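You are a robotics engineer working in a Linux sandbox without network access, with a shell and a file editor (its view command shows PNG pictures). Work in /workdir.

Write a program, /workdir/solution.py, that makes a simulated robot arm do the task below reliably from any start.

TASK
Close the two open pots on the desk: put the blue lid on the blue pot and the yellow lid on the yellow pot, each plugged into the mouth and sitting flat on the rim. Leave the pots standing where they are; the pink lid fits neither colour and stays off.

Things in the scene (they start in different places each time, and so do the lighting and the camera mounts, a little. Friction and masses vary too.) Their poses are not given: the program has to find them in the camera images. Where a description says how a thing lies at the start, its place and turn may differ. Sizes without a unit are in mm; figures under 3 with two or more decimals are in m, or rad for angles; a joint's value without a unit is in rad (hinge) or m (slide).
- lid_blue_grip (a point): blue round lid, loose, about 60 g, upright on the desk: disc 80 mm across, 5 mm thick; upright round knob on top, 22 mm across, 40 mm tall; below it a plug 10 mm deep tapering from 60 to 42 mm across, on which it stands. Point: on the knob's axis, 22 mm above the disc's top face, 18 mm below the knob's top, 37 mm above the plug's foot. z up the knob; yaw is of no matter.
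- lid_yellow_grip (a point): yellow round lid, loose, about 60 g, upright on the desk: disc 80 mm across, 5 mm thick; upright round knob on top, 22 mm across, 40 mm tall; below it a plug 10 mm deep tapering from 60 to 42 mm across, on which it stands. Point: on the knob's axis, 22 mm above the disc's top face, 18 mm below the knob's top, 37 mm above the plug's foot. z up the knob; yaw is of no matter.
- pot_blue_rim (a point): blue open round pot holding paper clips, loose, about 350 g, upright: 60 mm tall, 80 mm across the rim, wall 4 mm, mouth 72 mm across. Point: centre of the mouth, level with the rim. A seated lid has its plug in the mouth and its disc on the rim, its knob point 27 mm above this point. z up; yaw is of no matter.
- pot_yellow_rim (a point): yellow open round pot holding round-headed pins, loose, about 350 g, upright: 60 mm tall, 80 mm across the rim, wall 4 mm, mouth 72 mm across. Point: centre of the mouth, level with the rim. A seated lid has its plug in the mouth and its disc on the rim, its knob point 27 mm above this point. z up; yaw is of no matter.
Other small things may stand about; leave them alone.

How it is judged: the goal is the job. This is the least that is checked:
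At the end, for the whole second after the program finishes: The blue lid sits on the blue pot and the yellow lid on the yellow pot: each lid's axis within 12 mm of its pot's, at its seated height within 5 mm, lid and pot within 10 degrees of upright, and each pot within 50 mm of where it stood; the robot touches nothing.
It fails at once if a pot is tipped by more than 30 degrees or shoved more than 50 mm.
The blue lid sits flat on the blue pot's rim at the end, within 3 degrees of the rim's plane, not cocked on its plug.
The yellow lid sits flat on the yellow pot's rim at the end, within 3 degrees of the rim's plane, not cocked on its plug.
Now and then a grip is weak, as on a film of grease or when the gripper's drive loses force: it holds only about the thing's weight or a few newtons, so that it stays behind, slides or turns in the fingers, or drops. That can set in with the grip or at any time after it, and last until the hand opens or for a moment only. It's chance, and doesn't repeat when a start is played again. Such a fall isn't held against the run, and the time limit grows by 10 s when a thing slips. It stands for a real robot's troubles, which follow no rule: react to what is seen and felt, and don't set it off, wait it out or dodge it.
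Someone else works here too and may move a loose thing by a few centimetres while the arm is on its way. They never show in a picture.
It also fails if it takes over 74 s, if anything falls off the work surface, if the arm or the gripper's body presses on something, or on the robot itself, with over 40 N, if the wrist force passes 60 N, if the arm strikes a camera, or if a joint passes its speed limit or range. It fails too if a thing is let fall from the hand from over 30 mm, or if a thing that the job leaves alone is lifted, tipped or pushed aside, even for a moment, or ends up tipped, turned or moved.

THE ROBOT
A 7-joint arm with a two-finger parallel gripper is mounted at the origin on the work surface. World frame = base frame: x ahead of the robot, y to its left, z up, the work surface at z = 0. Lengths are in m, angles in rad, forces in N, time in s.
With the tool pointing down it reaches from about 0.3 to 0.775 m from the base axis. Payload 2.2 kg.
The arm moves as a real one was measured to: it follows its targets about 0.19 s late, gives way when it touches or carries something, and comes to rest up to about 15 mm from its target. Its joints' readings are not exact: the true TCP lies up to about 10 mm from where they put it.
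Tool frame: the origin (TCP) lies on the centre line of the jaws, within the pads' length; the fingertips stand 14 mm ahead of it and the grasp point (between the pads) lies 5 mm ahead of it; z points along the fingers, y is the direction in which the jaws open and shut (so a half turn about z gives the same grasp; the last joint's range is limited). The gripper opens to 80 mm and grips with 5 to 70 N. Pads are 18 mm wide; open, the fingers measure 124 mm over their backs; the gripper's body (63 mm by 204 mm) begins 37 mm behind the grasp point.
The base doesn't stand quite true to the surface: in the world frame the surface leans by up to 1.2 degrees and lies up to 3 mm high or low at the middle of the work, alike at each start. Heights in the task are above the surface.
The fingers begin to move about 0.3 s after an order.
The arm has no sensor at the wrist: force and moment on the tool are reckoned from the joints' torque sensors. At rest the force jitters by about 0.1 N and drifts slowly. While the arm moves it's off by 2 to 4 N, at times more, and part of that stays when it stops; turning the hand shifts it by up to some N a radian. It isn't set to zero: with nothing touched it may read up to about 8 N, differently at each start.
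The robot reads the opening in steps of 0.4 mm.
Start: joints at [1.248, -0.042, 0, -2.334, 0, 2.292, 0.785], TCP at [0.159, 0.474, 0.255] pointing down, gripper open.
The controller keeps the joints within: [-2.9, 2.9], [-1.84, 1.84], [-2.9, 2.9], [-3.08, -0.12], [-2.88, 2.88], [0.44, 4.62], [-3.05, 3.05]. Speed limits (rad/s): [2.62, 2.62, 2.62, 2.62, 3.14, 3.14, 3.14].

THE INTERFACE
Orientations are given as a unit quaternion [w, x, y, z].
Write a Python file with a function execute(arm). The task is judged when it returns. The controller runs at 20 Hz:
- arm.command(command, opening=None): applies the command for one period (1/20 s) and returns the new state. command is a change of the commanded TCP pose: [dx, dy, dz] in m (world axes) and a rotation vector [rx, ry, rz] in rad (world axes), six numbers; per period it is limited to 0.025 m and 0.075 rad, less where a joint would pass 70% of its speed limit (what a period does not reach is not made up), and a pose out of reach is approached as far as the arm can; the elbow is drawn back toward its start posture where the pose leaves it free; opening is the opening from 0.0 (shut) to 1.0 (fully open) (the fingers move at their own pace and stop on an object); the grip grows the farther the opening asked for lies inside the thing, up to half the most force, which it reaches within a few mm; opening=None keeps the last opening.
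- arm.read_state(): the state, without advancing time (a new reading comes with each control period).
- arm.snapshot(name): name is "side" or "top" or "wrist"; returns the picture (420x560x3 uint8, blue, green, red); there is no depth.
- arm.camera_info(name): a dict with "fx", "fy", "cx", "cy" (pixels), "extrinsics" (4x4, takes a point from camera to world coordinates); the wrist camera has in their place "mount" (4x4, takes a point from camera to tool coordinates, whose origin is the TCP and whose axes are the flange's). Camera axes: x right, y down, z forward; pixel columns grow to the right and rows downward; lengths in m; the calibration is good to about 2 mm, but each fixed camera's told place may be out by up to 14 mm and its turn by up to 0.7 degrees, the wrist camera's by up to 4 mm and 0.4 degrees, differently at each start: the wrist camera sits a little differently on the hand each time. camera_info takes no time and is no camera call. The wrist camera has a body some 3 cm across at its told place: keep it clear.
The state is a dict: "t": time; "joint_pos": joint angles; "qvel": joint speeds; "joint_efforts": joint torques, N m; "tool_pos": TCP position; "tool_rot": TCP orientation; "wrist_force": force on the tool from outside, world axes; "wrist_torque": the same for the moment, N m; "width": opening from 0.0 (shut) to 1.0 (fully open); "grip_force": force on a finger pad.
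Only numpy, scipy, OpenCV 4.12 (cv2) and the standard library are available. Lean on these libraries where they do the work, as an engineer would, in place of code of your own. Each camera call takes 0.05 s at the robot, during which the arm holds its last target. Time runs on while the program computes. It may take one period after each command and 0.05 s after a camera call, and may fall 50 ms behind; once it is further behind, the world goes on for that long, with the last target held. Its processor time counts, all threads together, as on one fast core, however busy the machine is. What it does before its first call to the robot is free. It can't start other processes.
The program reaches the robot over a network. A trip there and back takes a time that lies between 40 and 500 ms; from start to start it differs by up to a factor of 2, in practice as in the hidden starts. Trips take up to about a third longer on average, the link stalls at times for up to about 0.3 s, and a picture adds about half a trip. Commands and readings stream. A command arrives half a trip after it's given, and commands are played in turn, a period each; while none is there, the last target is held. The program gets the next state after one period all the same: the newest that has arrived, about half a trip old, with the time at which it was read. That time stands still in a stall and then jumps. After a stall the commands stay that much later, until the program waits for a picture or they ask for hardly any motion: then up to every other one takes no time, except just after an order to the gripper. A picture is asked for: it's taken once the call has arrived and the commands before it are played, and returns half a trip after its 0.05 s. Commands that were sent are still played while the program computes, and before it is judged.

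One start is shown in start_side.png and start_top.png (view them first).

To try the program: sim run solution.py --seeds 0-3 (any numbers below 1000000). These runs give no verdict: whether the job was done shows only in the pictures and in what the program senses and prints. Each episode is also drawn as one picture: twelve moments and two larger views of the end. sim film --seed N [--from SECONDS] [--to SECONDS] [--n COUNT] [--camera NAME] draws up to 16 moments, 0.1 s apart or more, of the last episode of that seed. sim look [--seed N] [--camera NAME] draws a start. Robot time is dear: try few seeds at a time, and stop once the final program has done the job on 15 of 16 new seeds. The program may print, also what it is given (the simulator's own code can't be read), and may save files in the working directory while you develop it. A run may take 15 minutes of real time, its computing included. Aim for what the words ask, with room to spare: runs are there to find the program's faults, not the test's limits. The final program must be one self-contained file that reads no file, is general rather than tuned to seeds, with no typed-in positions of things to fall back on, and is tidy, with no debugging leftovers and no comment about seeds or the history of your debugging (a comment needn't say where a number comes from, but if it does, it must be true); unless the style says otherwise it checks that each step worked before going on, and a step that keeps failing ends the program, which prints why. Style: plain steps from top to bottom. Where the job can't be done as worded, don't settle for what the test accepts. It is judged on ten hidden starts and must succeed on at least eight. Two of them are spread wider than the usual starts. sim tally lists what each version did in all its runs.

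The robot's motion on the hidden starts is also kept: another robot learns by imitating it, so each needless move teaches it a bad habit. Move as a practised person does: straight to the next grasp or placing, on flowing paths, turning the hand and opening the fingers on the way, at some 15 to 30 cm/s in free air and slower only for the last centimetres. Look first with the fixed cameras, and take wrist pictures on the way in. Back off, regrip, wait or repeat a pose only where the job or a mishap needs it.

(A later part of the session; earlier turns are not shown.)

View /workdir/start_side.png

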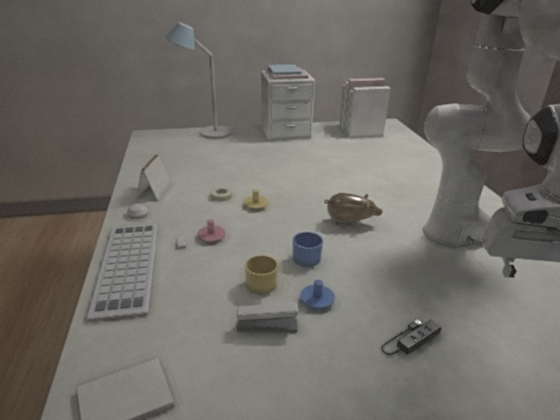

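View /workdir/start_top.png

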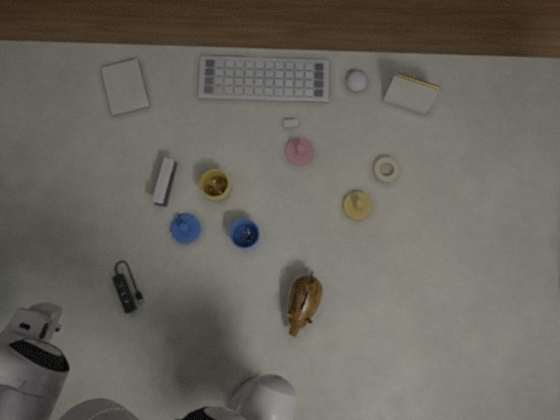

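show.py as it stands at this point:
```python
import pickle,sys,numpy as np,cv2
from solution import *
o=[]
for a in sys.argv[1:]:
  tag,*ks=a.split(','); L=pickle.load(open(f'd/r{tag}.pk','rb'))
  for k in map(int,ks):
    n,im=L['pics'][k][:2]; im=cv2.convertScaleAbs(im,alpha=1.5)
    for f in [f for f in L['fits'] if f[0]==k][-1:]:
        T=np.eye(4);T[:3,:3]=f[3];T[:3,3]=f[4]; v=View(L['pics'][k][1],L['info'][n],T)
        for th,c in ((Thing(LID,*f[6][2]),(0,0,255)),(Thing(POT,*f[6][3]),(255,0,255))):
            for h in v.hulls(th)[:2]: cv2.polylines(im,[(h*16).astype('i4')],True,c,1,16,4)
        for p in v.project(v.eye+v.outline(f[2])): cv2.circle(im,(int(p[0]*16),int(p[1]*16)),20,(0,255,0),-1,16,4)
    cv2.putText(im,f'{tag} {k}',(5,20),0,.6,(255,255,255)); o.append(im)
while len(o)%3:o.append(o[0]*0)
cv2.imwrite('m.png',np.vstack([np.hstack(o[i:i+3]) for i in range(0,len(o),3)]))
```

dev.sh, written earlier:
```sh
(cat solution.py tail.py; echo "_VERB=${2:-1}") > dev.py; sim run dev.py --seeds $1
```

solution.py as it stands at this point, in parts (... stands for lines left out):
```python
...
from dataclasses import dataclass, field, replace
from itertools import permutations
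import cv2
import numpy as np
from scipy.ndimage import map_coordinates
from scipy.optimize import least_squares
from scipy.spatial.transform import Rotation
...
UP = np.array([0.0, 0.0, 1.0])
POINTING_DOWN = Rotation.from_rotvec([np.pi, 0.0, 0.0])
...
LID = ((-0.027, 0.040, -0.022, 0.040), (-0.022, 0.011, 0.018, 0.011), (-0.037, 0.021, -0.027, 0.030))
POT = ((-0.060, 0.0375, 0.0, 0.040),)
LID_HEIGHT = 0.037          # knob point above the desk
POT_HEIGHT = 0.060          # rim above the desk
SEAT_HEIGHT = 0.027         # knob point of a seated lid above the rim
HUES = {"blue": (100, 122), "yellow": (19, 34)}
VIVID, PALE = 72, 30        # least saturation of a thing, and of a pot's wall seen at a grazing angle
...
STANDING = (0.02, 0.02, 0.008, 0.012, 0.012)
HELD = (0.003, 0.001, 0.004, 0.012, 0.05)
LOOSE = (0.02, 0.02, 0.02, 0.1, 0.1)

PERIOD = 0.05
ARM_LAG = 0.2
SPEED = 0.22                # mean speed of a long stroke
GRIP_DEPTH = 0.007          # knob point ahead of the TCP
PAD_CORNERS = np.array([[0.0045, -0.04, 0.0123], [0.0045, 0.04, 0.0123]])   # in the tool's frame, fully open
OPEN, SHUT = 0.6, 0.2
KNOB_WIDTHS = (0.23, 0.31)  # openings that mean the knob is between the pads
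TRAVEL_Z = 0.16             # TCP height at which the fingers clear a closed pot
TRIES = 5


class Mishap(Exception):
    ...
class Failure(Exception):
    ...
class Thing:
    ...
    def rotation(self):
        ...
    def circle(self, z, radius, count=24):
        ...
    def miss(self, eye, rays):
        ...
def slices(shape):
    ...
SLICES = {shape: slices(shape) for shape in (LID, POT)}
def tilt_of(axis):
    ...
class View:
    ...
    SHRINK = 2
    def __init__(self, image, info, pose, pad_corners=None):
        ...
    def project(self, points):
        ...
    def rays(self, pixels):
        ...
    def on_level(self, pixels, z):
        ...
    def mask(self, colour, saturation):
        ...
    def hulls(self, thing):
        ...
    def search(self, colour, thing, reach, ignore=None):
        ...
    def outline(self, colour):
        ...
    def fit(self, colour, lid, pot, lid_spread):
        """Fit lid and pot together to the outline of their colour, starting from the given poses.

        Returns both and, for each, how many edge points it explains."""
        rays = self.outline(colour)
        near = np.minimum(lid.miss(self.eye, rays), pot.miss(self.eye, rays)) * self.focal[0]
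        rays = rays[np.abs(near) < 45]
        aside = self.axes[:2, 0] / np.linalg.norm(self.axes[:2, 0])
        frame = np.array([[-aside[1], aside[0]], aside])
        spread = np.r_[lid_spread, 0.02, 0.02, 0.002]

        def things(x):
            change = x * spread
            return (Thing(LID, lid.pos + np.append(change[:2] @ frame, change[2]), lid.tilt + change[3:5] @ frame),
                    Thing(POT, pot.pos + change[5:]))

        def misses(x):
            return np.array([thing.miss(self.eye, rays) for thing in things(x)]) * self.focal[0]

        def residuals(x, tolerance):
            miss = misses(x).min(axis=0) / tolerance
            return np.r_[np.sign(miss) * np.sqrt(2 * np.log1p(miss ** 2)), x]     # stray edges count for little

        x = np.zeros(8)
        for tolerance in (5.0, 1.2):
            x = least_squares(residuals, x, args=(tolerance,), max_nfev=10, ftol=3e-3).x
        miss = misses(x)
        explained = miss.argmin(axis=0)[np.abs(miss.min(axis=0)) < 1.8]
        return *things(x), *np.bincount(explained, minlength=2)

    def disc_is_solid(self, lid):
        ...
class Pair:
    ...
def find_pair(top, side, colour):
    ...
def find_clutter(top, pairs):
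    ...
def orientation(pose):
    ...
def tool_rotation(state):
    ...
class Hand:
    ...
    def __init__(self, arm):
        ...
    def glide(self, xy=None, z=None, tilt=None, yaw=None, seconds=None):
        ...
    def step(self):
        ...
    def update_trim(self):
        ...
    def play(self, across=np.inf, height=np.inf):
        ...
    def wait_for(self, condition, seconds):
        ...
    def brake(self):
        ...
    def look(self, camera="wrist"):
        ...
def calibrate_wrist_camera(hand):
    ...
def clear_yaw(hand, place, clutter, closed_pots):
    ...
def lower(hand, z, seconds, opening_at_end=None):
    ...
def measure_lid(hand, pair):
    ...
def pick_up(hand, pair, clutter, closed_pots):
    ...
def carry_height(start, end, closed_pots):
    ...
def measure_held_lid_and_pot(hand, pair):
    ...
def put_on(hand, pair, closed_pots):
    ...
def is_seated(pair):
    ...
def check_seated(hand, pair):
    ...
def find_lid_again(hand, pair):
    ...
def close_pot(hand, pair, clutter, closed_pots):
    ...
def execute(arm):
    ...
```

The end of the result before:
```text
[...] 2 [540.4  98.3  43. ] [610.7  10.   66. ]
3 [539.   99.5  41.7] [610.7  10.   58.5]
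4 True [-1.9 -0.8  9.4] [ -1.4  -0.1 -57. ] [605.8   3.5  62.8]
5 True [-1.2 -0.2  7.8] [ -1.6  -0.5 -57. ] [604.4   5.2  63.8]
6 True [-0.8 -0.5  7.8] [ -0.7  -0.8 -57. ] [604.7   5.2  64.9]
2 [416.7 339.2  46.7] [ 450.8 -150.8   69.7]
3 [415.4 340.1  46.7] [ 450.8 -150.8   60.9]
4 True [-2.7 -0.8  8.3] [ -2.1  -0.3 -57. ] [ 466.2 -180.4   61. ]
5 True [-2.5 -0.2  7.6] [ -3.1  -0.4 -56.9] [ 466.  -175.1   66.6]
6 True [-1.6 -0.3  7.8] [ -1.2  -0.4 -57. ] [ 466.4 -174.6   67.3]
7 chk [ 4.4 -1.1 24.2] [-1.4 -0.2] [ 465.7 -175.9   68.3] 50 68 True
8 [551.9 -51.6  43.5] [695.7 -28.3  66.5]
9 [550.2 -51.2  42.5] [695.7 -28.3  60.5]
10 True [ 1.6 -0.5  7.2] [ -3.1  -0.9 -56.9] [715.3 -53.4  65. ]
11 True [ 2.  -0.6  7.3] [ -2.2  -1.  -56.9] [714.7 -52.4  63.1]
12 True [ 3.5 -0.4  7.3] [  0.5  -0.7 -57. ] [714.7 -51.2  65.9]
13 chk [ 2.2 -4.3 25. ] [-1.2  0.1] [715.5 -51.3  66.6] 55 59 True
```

```bash
cd /workdir; sed -i 's/\[\[0.0045, -0.04, 0.0123\], \[0.0045, 0.04, 0.0123\]\]/[[0.0053, -0.04, 0.0116], [0.0053, 0.04, 0.0116]]/; s/0.02, 0.02, 0.002\]/0.02, 0.02, 0.003]/' solution.py; bash dev.sh 0-3
```

```text
seed 0: ran (17.7 s)
  peaks (forces smoothed over 0.04 s; joint_speed as a share of its limit): {'wrist_N': 6.13, 'joint_speed': 0.33}
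  printed:
    log 43623
     3.04 #3 measure_l y tcp[514.6 117.5 168.7] lid[539.8  99.9  43.7] [ 0.8 -0.7] pot[605.    4.9  65.5] n 73 44 14ms
     3.73 #4 measure_l y tcp[536.9  97.2 113.7] lid[539.3 100.   43.7] [ 1.3 -1.2] pot[604.1   7.1  68.1] n 90 43 12ms
     6.42 #5 measure_h y tcp[595.9   3.3 152.3] lid[589.3  10.7 144.5] [ 2.8 -2.2] pot[604.9   6.7  65.3] n 43 50 8ms
     6.97 #6 measure_h y tcp[601.    7.7 136.4] lid[601.1   4.5 132.5] [ 2.2 -1.3] pot[604.9   5.8  64.8] n 40 49 8ms
     9.01 #7 check_sea y tcp[614.8   6.5 157.2] lid[606.7   5.8  92.1] [-0.9  0.4] pot[605.1   6.   65.3] n 62 45 12ms
    10.16 #8 measure_l b tcp[ 613.5 -157.1  163.5] lid[ 629.1 -192.6   43.1] [ 0.2 -0. ] pot[ 416.4 -174.3   61.6] n 70 17 12ms
    10.86 #9 measure_l b tcp[ 619.4 -194.   110.7] lid[ 629.3 -190.9   41.6] [ 0.2 -0.2] pot[ 424.4 -168.8   66.1] n 91 0 8ms
    13.81 #10 measure_h b tcp[ 447.7 -177.8  143.4] lid[ 462.1 -178.9  128.3] [4.1 0.7] pot[ 420.1 -173.4   66.6] n 39 57 8ms
    14.30 #11 measure_h b tcp[ 418.1 -171.6  139.8] lid[ 420.1 -171.6  124.4] [1.2 1. ] pot[ 421.6 -174.    68.9] n 43 43 12ms
    16.29 #12 check_sea b tcp[ 430.3 -176.9  159.1] lid[ 422.4 -174.7   95. ] [-1.6  0.8] pot[ 421.  -174.    66.9] n 64 44 8ms
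    Both pots are closed.
seed 1: ran (18.53 s, 0.05 s of it while the program computed)
  peaks (forces smoothed over 0.04 s; joint_speed as a share of its limit): {'wrist_N': 5.84, 'joint_speed': 0.32}
  printed:
    log 32886
     1.93 #3 measure_l b tcp[366.1 363.5 173.7] lid[416.8 340.   47.4] [1. 0.] pot[ 450.8 -150.8   60. ] n 72 0 11ms
     2.62 #4 measure_l b tcp[416.1 333.  116.1] lid[415.9 340.6  47.4] [1.6 0.1] pot[ 450.8 -150.8   70.4] n 90 0 8ms
     6.95 #5 measure_h b tcp[ 439.7 -155.6  156.4] lid[ 437.3 -151.1  148.2] [ 3.9 -1.8] pot[ 465.8 -175.9   67.9] n 42 51 12ms
     7.49 #6 measure_h b tcp[ 455.6 -167.7  144.2] lid[ 449.7 -168.4  140. ] [ 4.6 -1.9] pot[ 465.8 -177.3   66.7] n 39 51 6ms
     9.53 #7 check_sea b tcp[ 473.8 -178.6  158.2] lid[ 467.8 -171.6   99.7] [-6.4 -3.6] pot[ 466.1 -176.4   69.4] n 58 41 16ms
    blue: the lid doesn't sit flat on the rim
    10.07 #8 find_lid_ b tcp[ 468.6 -176.8  181.3] lid[ 469.5 -180.3   95. ] [-0.9  0.7] pot[ 466.2 -177.1   68. ] n 47 45 12ms
    10.07 #8 find_lid_ b tcp[ 468.6 -176.8  181.3] lid[ 466.9 -176.1   86.3] [-1.8  3. ] pot[ 469.3 -179.7   74.9] n 23 54 12ms
    10.07 #8 find_lid_ b tcp[ 468.6 -176.8  181.3] lid[ 468.4 -175.    93.2] [-1.4  1.1] pot[ 469.3 -179.7   74.9] n 23 54 16ms
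    11.17 #9 measure_l y tcp[504.7 -47.7 169. ] lid[552.1 -51.5  44.2] [-0.  -0.2] pot[721.7 -56.5  60.6] n 78 14 15ms
    11.85 #10 measure_l y tcp[541.2 -42.3 116.8] lid[550.1 -50.   44.1] [ 0.6 -0.3] pot[696.1 -31.6  67.2] n 86 6 12ms
    14.49 #11 measure_h y tcp[655.6 -42.  156.7] lid[640.1 -44.3 149.6] [ 3.  -2.9] pot[716.  -52.4  65.4] n 66 87 12ms
    15.08 #12 measure_h y tcp[705.1 -45.8 134.7] lid[698.7 -43.8 130.7] [ 2.2 -2.3] pot[714.9 -52.2  63.4] n 41 51 4ms
    17.12 #13 check_sea y tcp[725.  -53.4 156.6] lid[715.6 -51.6  91.5] [-1.3  0.3] pot[715.2 -51.   66.1] n 61 47 12ms
    Both pots are closed.
seed 2: ran (22.02 s)
  peaks (forces smoothed over 0.04 s; joint_speed as a share of its limit): {'wrist_N': 6.26, 'joint_speed': 0.36}; upsets: ['lid_blue was moved 19 mm at 3.9 s']
  printed:
    log 04650
     4.41 #3 measure_l b tcp[ 512.9 -224.8  165.5] lid[ 540.6 -267.1   43.2] [-0.7  0.4] pot[706.2 200.   60. ] n 61 0 8ms
     5.15 #4 measure_l b tcp[ 535.9 -267.2  111.6] lid[ 540.1 -264.9   42.1] [-0.7  0.4] pot[706.2 200.   66.2] n 86 0 4ms
     9.34 #5 measure_h b tcp[691.  179.3 151.1] lid[685.1 167.6 145.3] [ 1.7 -0.2] pot[701.5 190.3  64.7] n 45 62 8ms
     9.93 #6 measure_h b tcp[699.9 190.  131.8] lid[699.7 191.8 132.5] [ 0.3 -0.2] pot[699.8 191.   63. ] n 41 45 8ms
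    12.07 #7 check_sea b tcp[710.3 192.5 158.6] lid[701.  193.3  92.5] [-1.1 -1.3] pot[700.7 191.1  63. ] n 78 28 12ms
    13.72 #8 measure_l y tcp[692.2 -85.8 158.6] lid[ 693.1 -119.    39.6] [-0.9 -0.2] pot[494.9 121.6  60. ] n 69 0 11ms
    14.46 #9 measure_l y tcp[ 686.1 -123.2  105.5] lid[ 693.4 -116.9   39.3] [-0.8 -0.1] pot[494.9 121.6  62.6] n 89 0 8ms
    17.85 #10 measure_h y tcp[512.9 102.  140.9] lid[524.8  88.9 134.1] [2.  1.8] pot[488.9 114.9  66.1] n 45 79 12ms
    18.44 #11 measure_h y tcp[486.7 114.1 130.7] lid[490.6 112.8 128.6] [1.  1.5] pot[488.1 114.9  65.3] n 39 49 8ms
    20.58 #12 check_sea y tcp[498.1 115.9 159.1] lid[487.8 115.9  93.7] [-0.9 -0.5] pot[488.1 115.1  64.5] n 72 36 8ms
    Both pots are closed.
seed 3: ran (19.62 s)
  peaks (forces smoothed over 0.04 s; joint_speed as a share of its limit): {'wrist_N': 5.16, 'joint_speed': 0.32}; upsets: ['lid_blue was moved 25 mm at 3.5 s']
  printed:
    log 12753
     2.32 #3 measure_l y tcp[367.8 228.1 170.8] lid[398.3 222.3  46.7] [1.1 0.2] pot[ 538.  -339.9   60. ] n 74 0 9ms
     3.02 #4 measure_l y tcp[395.3 217.7 118.6] lid[398.4 221.5  46. ] [1.2 0.6] pot[ 538.  -339.9   69.7] n 90 0 10ms
     7.77 #5 measure_h y tcp[ 527.2 -345.9  154.2] lid[ 523.9 -341.1  146. ] [ 2.2 -1.2] pot[ 541.  -334.2   66.7] n 42 58 15ms
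     8.31 #6 measure_h y tcp[ 538.1 -335.1  138.8] lid[ 536.  -341.6  135.1] [ 2.5 -0.7] pot[ 540.5 -335.3   67.5] n 39 53 8ms
    10.36 #7 check_sea y tcp[ 549.  -340.   160.1] lid[ 541.9 -336.7   91.3] [-1.6  0.9] pot[ 540.6 -334.7   64.3] n 60 47 8ms
    11.86 #8 measure_l b tcp[537.7 -88.4 157.1] lid[533.2 -34.   43.4] [-0.5 -0.1] pot[ 692.2 -169.1   66.4] n 78 45 12ms
    12.56 #9 measure_l b tcp[525.3 -30.1 113.6] lid[532.3 -32.9  43.9] [-0.3  0.2] pot[ 692.4 -169.3   66.4] n 91 7 12ms
    15.61 #10 measure_h b tcp[ 668.4 -169.7  151.8] lid[ 659.7 -161.   144.1] [ 0.1 -1.2] pot[ 690.7 -164.7   64.6] n 47 59 12ms
    16.17 #11 measure_h b tcp[ 686.1 -171.6  134.7] lid[ 685.4 -172.3  131.3] [-1.8 -0.3] pot[ 690.8 -164.2   64. ] n 41 57 8ms
    18.21 #12 check_sea b tcp[ 700.2 -167.9  155.9] lid[ 692.1 -163.8   90.7] [-1.9  0.2] pot[ 690.9 -164.5   64.1] n 66 42 11ms
    Both pots are closed.
seed 0 drawn, picture: /workdir/pics/film_10_0.png
seed 1 drawn, picture: /workdir/pics/film_10_1.png
seed 2 drawn, picture: /workdir/pics/film_10_2.png
seed 3 drawn, picture: /workdir/pics/film_10_3.png
4 run
```

View /workdir/pics/film_10_1.png

```bash
cd /workdir; python3 show.py 32886,5,6,7,8,12,13 ; cat > plot.py <<'E'
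import pickle,sys,numpy as np,cv2
o=[]
for tag in sys.argv[1:]:
    L=pickle.load(open(f'd/r{tag}.pk','rb'));S=L['st']
    t=np.array([s[2]['t'] for s in S]);P=np.array([s[2]['tool_pos'] for s in S]);W=np.array([s[2]['width'] for s in S]);Y=np.array([s[3][5] for s in S]);F=np.array([s[2]['wrist_force'][2] for s in S])
    v=np.r_[0,np.linalg.norm(np.diff(P,axis=0),axis=1)/np.maximum(np.diff(t),1e-3)]
    im=np.full((320,1800,3),255,'u1')
    for k in range(5): cv2.line(im,(0,310-k*70),(1800,310-k*70),(220,220,220))
    for y,c in ((v*700,(0,0,255)),(P[:,2]*1400,(255,0,0)),(W*140,(0,160,0)),(Y*70+100,(200,0,200)),((F-F[0])*5+30,(120,120,120))): cv2.polylines(im,[np.c_[t*75,310-y].astype('i4')],False,c,1,16)
    for p in L['pics']: cv2.circle(im,(int(p[2]['t']*75),315),3,(0,0,0),-1)
    o.append(im)
cv2.imwrite('m2.png',np.vstack(o))
E
python3 plot.py 43623 32886 04650 12753
```

View /workdir/m.png

View /workdir/m2.png

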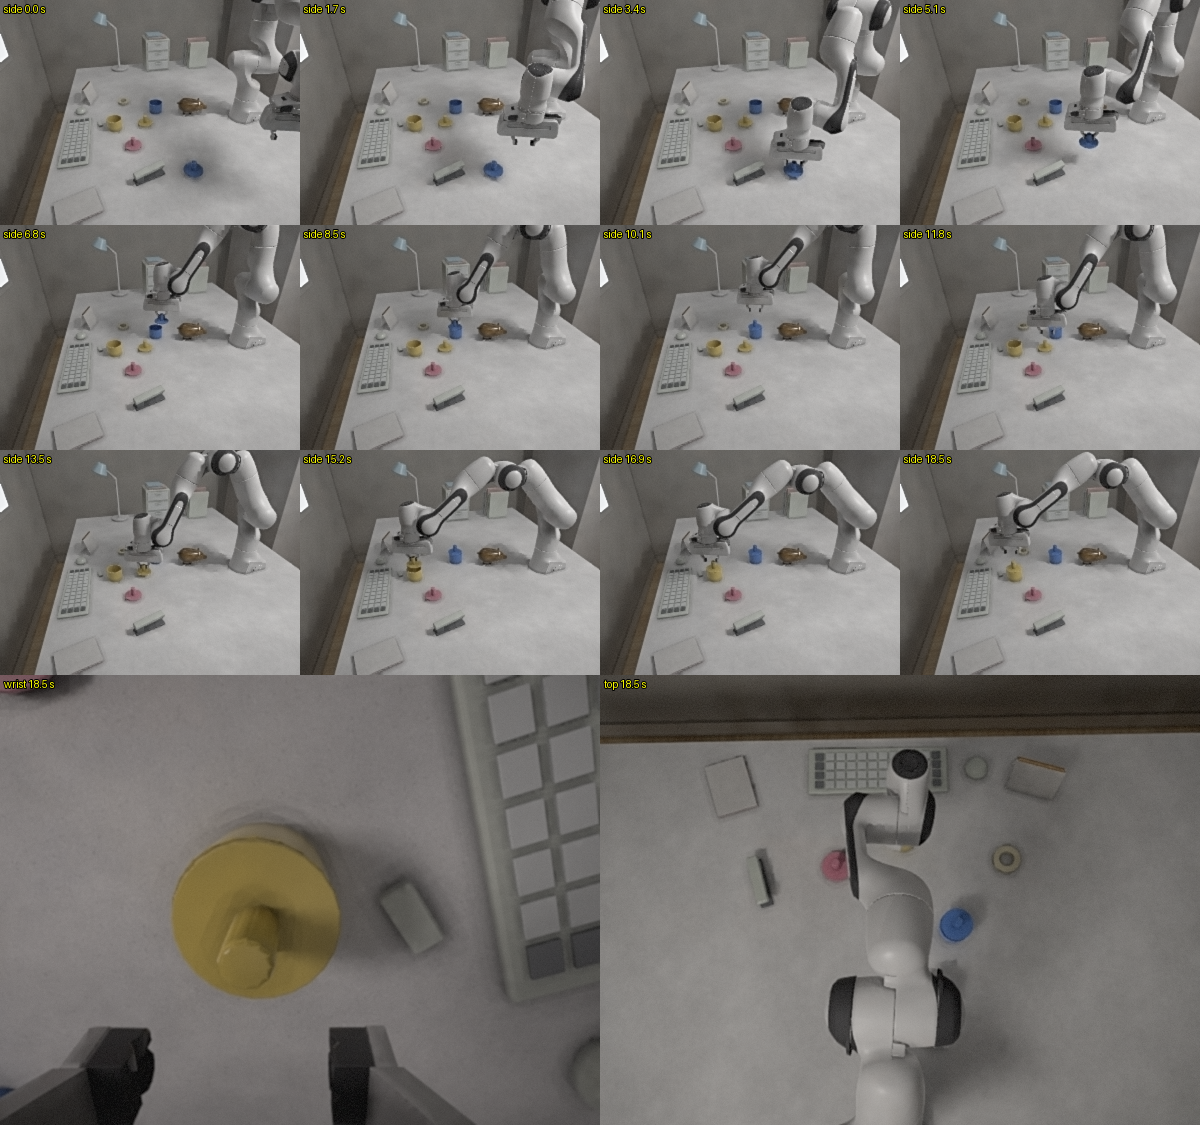

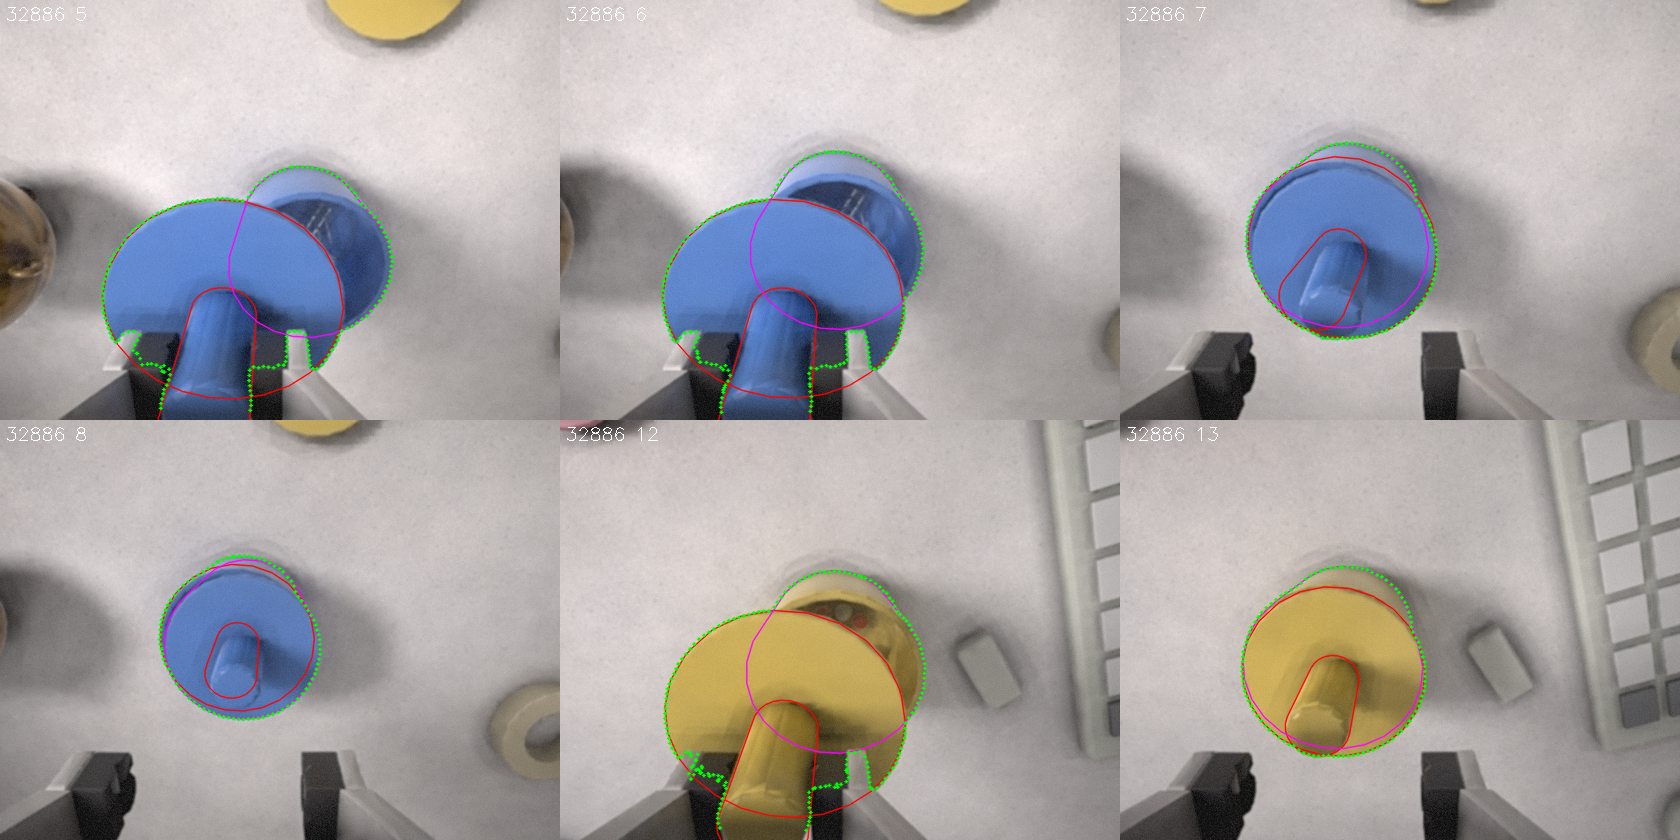

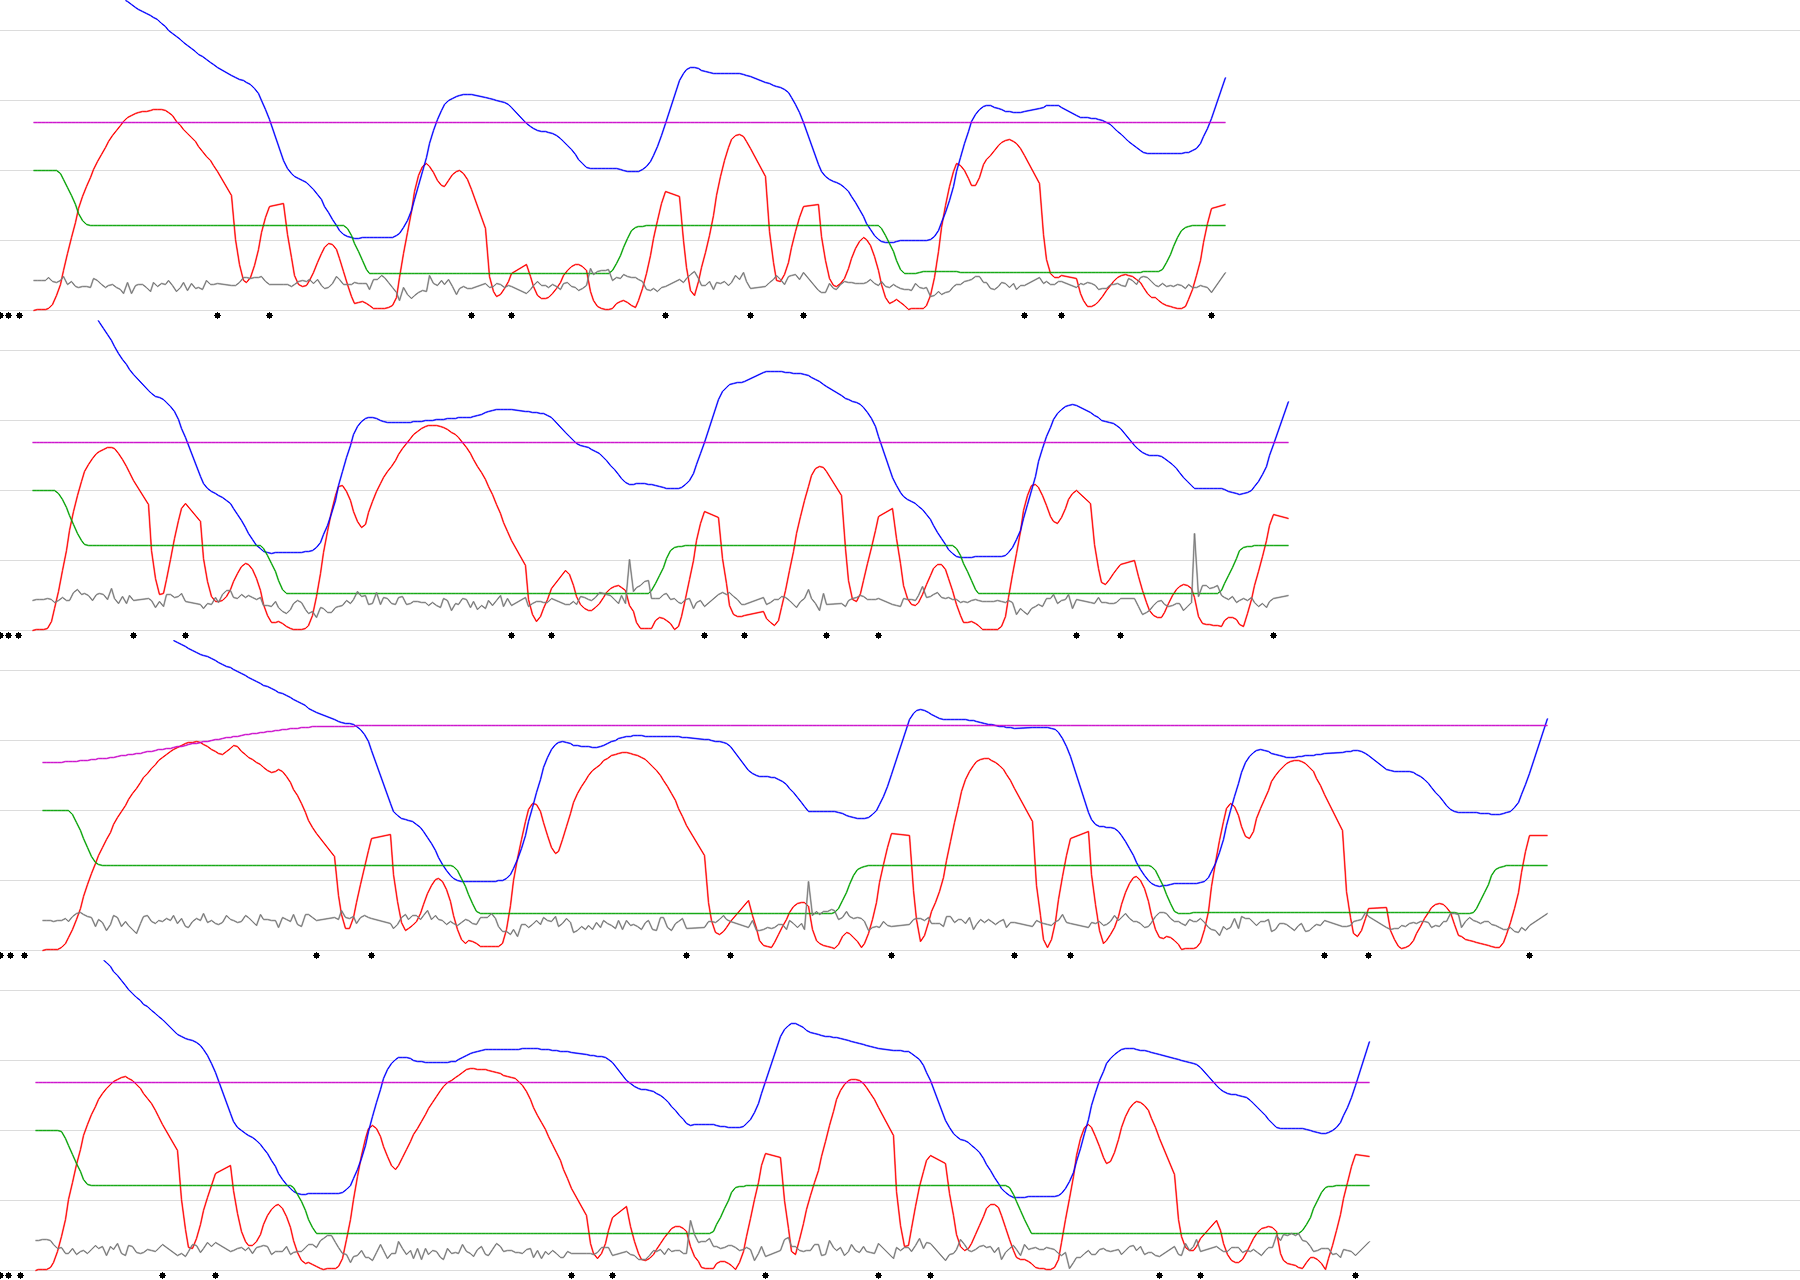

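```bash
cd /workdir; cat > err.py <<'E'
import pickle,sys,numpy as np
np.set_printoptions(precision=1,suppress=True,linewidth=200)
for tag in sys.argv[1:]:
    L=pickle.load(open(f'd/r{tag}.pk','rb'));S=L['st']
    print(tag,'pic',np.unique(np.round([p[3]['t']-p[2]['t'] for p in L['pics']],2)).tolist(),'dt',np.unique(np.round(np.diff([s[2]['t'] for s in S]),2)).tolist())
    for i in range(8,len(S)-14):
        if S[i][1]!=S[i-1][1]:
            ks=(3,6,9,12) if S[i][1]<.3 else (-6,-3,0,3,6)
            print('  ','grip' if S[i][1]<.3 else 'put ',*[(S[i+k][2]['tool_pos']-S[i+5][3][:3])*1e3 for k in ks],'trim',S[i][4][:2]*1e3)
E
python3 err.py 43623 32886 04650 12753
python3 -c "
import pickle,numpy as np
np.set_printoptions(precision=1,suppress=True,linewidth=200)
for tag,a,b in (('32886',6.6,8.8),):
  for c,o,s,p,tr in pickle.load(open(f'd/r{tag}.pk','rb'))['st']:
    if a<s['t']<b: print(round(s['t'],2),o,p[:3]*1e3,s['tool_pos']*1e3,tr*1e3,Rotation(s['tool_rot']) if 0 else s['tool_rot']*115,s['wrist_force'])
"
```

```text
43623 pic [0.12, 0.14, 0.15] dt [0.05, 0.19, 0.2]
   grip [ 0.   0.2 14.2] [-0.2 -0.2  3.5] [0.6 0.  0.5] [1.9 0.7 1.1] trim [8.3 0.7]
   put  [-1.2  0.1 23.9] [-0.8 -0.4 14.7] [-0.4 -0.4  5.6] [1.5 0.2 4.9] [1.7 0.1 4.9] trim [ 9.2 -2.2]
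   grip [-0.2  0.8 13.3] [-0.   0.3  2.1] [ 1.  -0.3 -0.5] [ 2.4 -0.7  0.7] trim [ 9.1 -3.8]
   put  [-6.   1.7 20.1] [-5.8  1.1 12.9] [-4.5  0.2  6.1] [-2.4 -0.8  2.1] [-0.  -1.4  2.1] trim [ 5.2 -7.2]
32886 pic [0.11, 0.13, 0.14] dt [0.05, 0.18, 0.19, 0.24]
   grip [-1.   0.8 14.3] [-0.4 -0.   3.5] [0.8 0.2 0.5] [1.7 1.2 1.2] trim [5.5 5.9]
   put  [ 0.3 -0.2 25.3] [ 0.2 -0.4 16.5] [-0.  -0.3  7.5] [ 2.5 -0.8  6.3] [ 2.7 -0.8  6.2] trim [ 7.7 -5. ]
   grip [-0.3  1.1 14.1] [-0.3  0.3  3.3] [ 0.7 -0.2  0.3] [ 2.1 -0.4  1.1] trim [ 7.8 -6. ]
   put  [ 1.   0.4 22.5] [-1.3  0.5 13.5] [-2.7  0.4  5.3] [-1.   0.   5.4] [ 0.  -0.   5.4] trim [ 6.9 -5.8]
04650 pic [0.14, 0.18, 0.19] dt [0.05, 0.24]
   grip [ 1.3  2.1 16.7] [0.1 1.5 4.1] [ 0.2  0.3 -0.4] [ 1.2 -1.1  0. ] trim [ 8.1 -5.4]
   put  [-1.3  0.2 25.8] [-1.6  0.1 16.7] [-1.6  0.1  6.8] [0.9 0.7 6.6] [1.6 0.9 6.5] trim [8.9 0.9]
   grip [-3.1 -0.  16.1] [-1.8  0.5  3.4] [ 0.2  0.4 -0.8] [2.4 0.3 0.6] trim [ 8.6 -0.9]
   put  [-4.5  0.5 27.2] [-4.7  0.3 18.1] [-5.1 -0.3  8.5] [-3.7 -0.4  3.6] [-1.4 -0.1  3.6] trim [5.4 0.2]
12753 pic [0.12, 0.14, 0.15, 0.16] dt [0.05, 0.19, 0.2, 0.21]
   grip [ 0.3 -0.3 16.3] [ 0.1 -0.7  5. ] [ 0.7 -0.3  1.2] [1.7 0.6 1.5] trim [7.1 2.4]
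   put  [-0.9  0.6 23.1] [-1.2 -0.6 14.4] [-1.  -0.7  5.5] [ 1.  -1.3  4.6] [ 1.3 -1.2  4.4] trim [ 7.1 -7.9]
   grip [-3.7  0.  15.5] [-2.  -0.8  4.3] [ 0.3 -1.   0.7] [ 2.2 -0.8  1.5] trim [ 6.4 -3.2]
   put  [-1.3 -0.8 23.2] [-2.1 -0.  14.6] [-1.9  0.3  5.7] [0.3 0.  5.3] [ 1.2 -0.1  5.3] trim [9.3 0.3]
6.62 0.2 [ 447.4 -145.4  155.4] [ 436.3 -112.8  157.5] [-1.9 -5.3  0. ] [ 0.  93.7 66.7 -0.1] [ 0.2 -2.  -0.9]
6.67 0.2 [ 447.7 -149.9  155.4] [ 436.8 -121.1  157.7] [-1.8 -5.4  0. ] [ 0.1 93.7 66.7 -0.1] [-0.4 -1.7  0. ]
6.72 0.2 [ 447.9 -153.6  155.4] [ 437.4 -128.7  157.8] [-1.7 -5.5  0. ] [ 0.2 93.7 66.7 -0. ] [ 0.2 -2.5 -2.2]
6.77 0.2 [ 448.1 -156.2  155.4] [ 438.  -135.7  157.6] [-1.5 -5.6  0. ] [ 0.3 93.6 66.7 -0. ] [ 0.4 -2.7 -0.5]
6.82 0.2 [ 448.2 -157.8  155.4] [ 438.5 -142.1  157.4] [-1.3 -5.7  0. ] [ 0.3 93.6 66.8 -0. ] [ 0.5 -0.5 -1.9]
7.0 0.2 [ 448.9 -158.9  154.6] [ 440.1 -158.9  156.1] [-0.6 -5.7  0. ] [ 0.6 93.6 66.7 -0.1] [ 2.3 -2.7 -0.3]
7.05 0.2 [ 450.6 -160.4  152.4] [ 440.5 -161.   155.8] [ 0.4 -5.5  0. ] [ 0.6 93.6 66.7 -0.2] [ 1.7 -3.5 -2.2]
7.1 0.2 [ 453.1 -162.6  149.2] [ 440.9 -162.   155.5] [ 1.5 -5.1  0. ] [ 0.6 93.6 66.8 -0.2] [-0.1 -3.5 -1.5]
7.15 0.2 [ 456.  -165.1  145.5] [ 441.4 -162.3  155.2] [ 2.4 -4.5  0. ] [ 0.6 93.6 66.8 -0.2] [-0.3 -3.  -1.2]
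7.2 0.2 [ 459.1 -167.8  141.5] [ 442.3 -162.2  154.9] [ 3.  -4.2  0. ] [ 0.6 93.6 66.8 -0.2] [-0.7 -3.3 -1.2]
7.25 0.2 [ 462.  -170.4  137.7] [ 443.7 -162.   154.3] [ 3.3 -4.1  0. ] [ 0.5 93.6 66.8 -0.1] [-1.7 -2.3 -1.4]
7.3 0.2 [ 464.5 -172.6  134.6] [ 445.7 -162.2  153.3] [ 3.6 -4.1  0. ] [ 0.5 93.6 66.8 -0.1] [-1.2 -2.1 -1.4]
7.35 0.2 [ 466.2 -174.1  132.4] [ 448.1 -162.9  151.8] [ 3.9 -4.1  0. ] [ 0.4 93.6 66.9 -0. ] [-0.5 -2.7 -0.5]
7.54 0.2 [ 466.8 -174.8  131.2] [ 457.9 -169.8  140.9] [ 4.5 -4.5  0. ] [-0.1 93.6 66.9 -0.4] [ 0.1 -1.5 -1.8]
7.59 0.2 [ 466.7 -175.1  130.1] [ 459.6 -171.6  137.9] [ 5.4 -5.   0. ] [-0.2 93.6 66.9 -0.6] [ 1.5 -2.  -1.8]
7.64 0.2 [ 466.7 -175.5  128.4] [ 460.9 -173.1  135.3] [ 6.3 -5.3  0. ] [-0.3 93.6 66.9 -0.8] [ 2.2 -3.1 -1.2]
7.69 0.2 [ 466.6 -175.8  126.3] [ 461.9 -174.   133.4] [ 7.  -5.4  0. ] [-0.4 93.6 66.9 -0.9] [ 1.1 -1.8 -1.7]
7.74 0.2 [ 466.6 -176.1  123.8] [ 462.9 -174.6  132. ] [ 7.4 -5.3  0. ] [-0.4 93.6 66.9 -1. ] [ 1.4 -2.5 -0.1]
7.79 0.2 [ 466.5 -176.3  120.9] [ 463.9 -175.1  131. ] [ 7.6 -5.2  0. ] [-0.4 93.5 66.9 -1. ] [ 1.4 -2.  -0.3]
7.84 0.2 [ 466.5 -176.3  117.9] [ 464.8 -175.5  130.1] [ 7.7 -5.2  0. ] [-0.4 93.5 66.9 -1. ] [ 0.6 -1.6 -0.9]
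7.89 0.2 [ 466.5 -176.3  114.8] [ 465.7 -175.8  129. ] [ 7.8 -5.3  0. ] [-0.4 93.5 66.9 -0.9] [ 1.2 -2.9 -1. ]
7.94 0.2 [ 466.5 -176.3  111.7] [ 466.2 -176.1  127.6] [ 7.9 -5.3  0. ] [-0.4 93.5 66.9 -0.9] [ 1.1 -3.3 -0.3]
7.99 0.2 [ 466.5 -176.3  108.7] [ 466.6 -176.3  125.7] [ 7.8 -5.3  0. ] [-0.4 93.5 66.9 -0.9] [ 2.1 -3.1  0.7]
8.04 0.2 [ 466.5 -176.3  105.8] [ 466.8 -176.5  123.4] [ 7.8 -5.3  0. ] [-0.4 93.5 66.9 -0.9] [ 0.4 -3.1  0.4]
8.09 0.2 [ 466.5 -176.3  103.3] [ 466.9 -176.6  120.7] [ 7.7 -5.2  0. ] [-0.4 93.5 66.9 -0.9] [ 0.4 -2.   0.2]
8.14 0.2 [ 466.5 -176.3  101.2] [ 466.9 -176.6  117.7] [ 7.7 -5.2  0. ] [-0.4 93.5 66.9 -0.9] [ 1.3 -0.8  0.1]
8.19 0.2 [ 466.5 -176.3   99.5] [ 466.8 -176.6  114.6] [ 7.7 -5.1  0. ] [-0.4 93.5 66.9 -0.9] [ 1.1 -1.5 -0.8]
8.24 0.2 [ 466.5 -176.3   98.4] [ 466.7 -176.6  111.4] [ 7.6 -5.1  0. ] [-0.4 93.5 66.9 -0.9] [-0.6 -1.  -1.5]
8.29 0.2 [ 466.5 -176.3   98.1] [ 466.6 -176.6  108.3] [ 7.6 -5.   0. ] [-0.4 93.5 66.9 -1. ] [-0.5 -3.4  0.1]
8.34 0.6 [ 466.5 -176.3   98.1] [ 466.5 -176.6  105.5] [ 7.7 -5.   0. ] [-0.4 93.5 66.9 -1. ] [ 1.  -3.3 -1.5]
8.39 0.6 [ 466.5 -176.3   98.1] [ 467.2 -176.7  103.9] [ 7.7 -5.   0. ] [-0.3 93.5 66.9 -0.9] [-2.1 -1.4  7.2]
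8.44 0.6 [ 466.5 -176.3   98.1] [ 468.5 -176.9  104.2] [ 7.5 -4.9  0. ] [-0.2 93.5 66.9 -0.8] [-0.6 -1.9  0.8]
8.49 0.6 [ 466.5 -176.3   98.1] [ 469.  -177.1  104.4] [ 7.1 -4.8  0. ] [-0.2 93.5 66.9 -0.7] [-0.5 -1.9  1.7]
8.54 0.6 [ 466.5 -176.3   98.1] [ 469.1 -177.1  104.4] [ 6.8 -4.7  0. ] [-0.2 93.5 66.9 -0.7] [-1.1 -1.7  2. ]
8.59 0.6 [ 466.5 -176.3   98.1] [ 469.2 -177.1  104.3] [ 6.4 -4.6  0. ] [-0.3 93.5 66.9 -0.6] [-1.2 -1.7  2.8]
8.64 0.6 [ 466.5 -176.3   98.1] [ 469.2 -177.1  104.3] [ 6.1 -4.5  0. ] [-0.3 93.6 66.9 -0.6] [-1.6 -1.6  3.1]
8.69 0.6 [ 466.5 -176.3   98.1] [ 469.2 -177.1  104.1] [ 5.9 -4.4  0. ] [-0.3 93.6 66.9 -0.5] [-1.3 -1.8 -0.5]
8.74 0.6 [ 466.5 -176.3   98.1] [ 469.  -176.9  103.5] [ 5.6 -4.3  0. ] [-0.4 93.6 66.8 -0.5] [ 0.  -1.7 -0.6]
8.79 0.6 [ 466.5 -176.3   99.2] [ 468.7 -176.7  102.7] [ 5.3 -4.3  0. ] [-0.5 93.6 66.8 -0.5] [-0.3 -0.7 -0.6]
```

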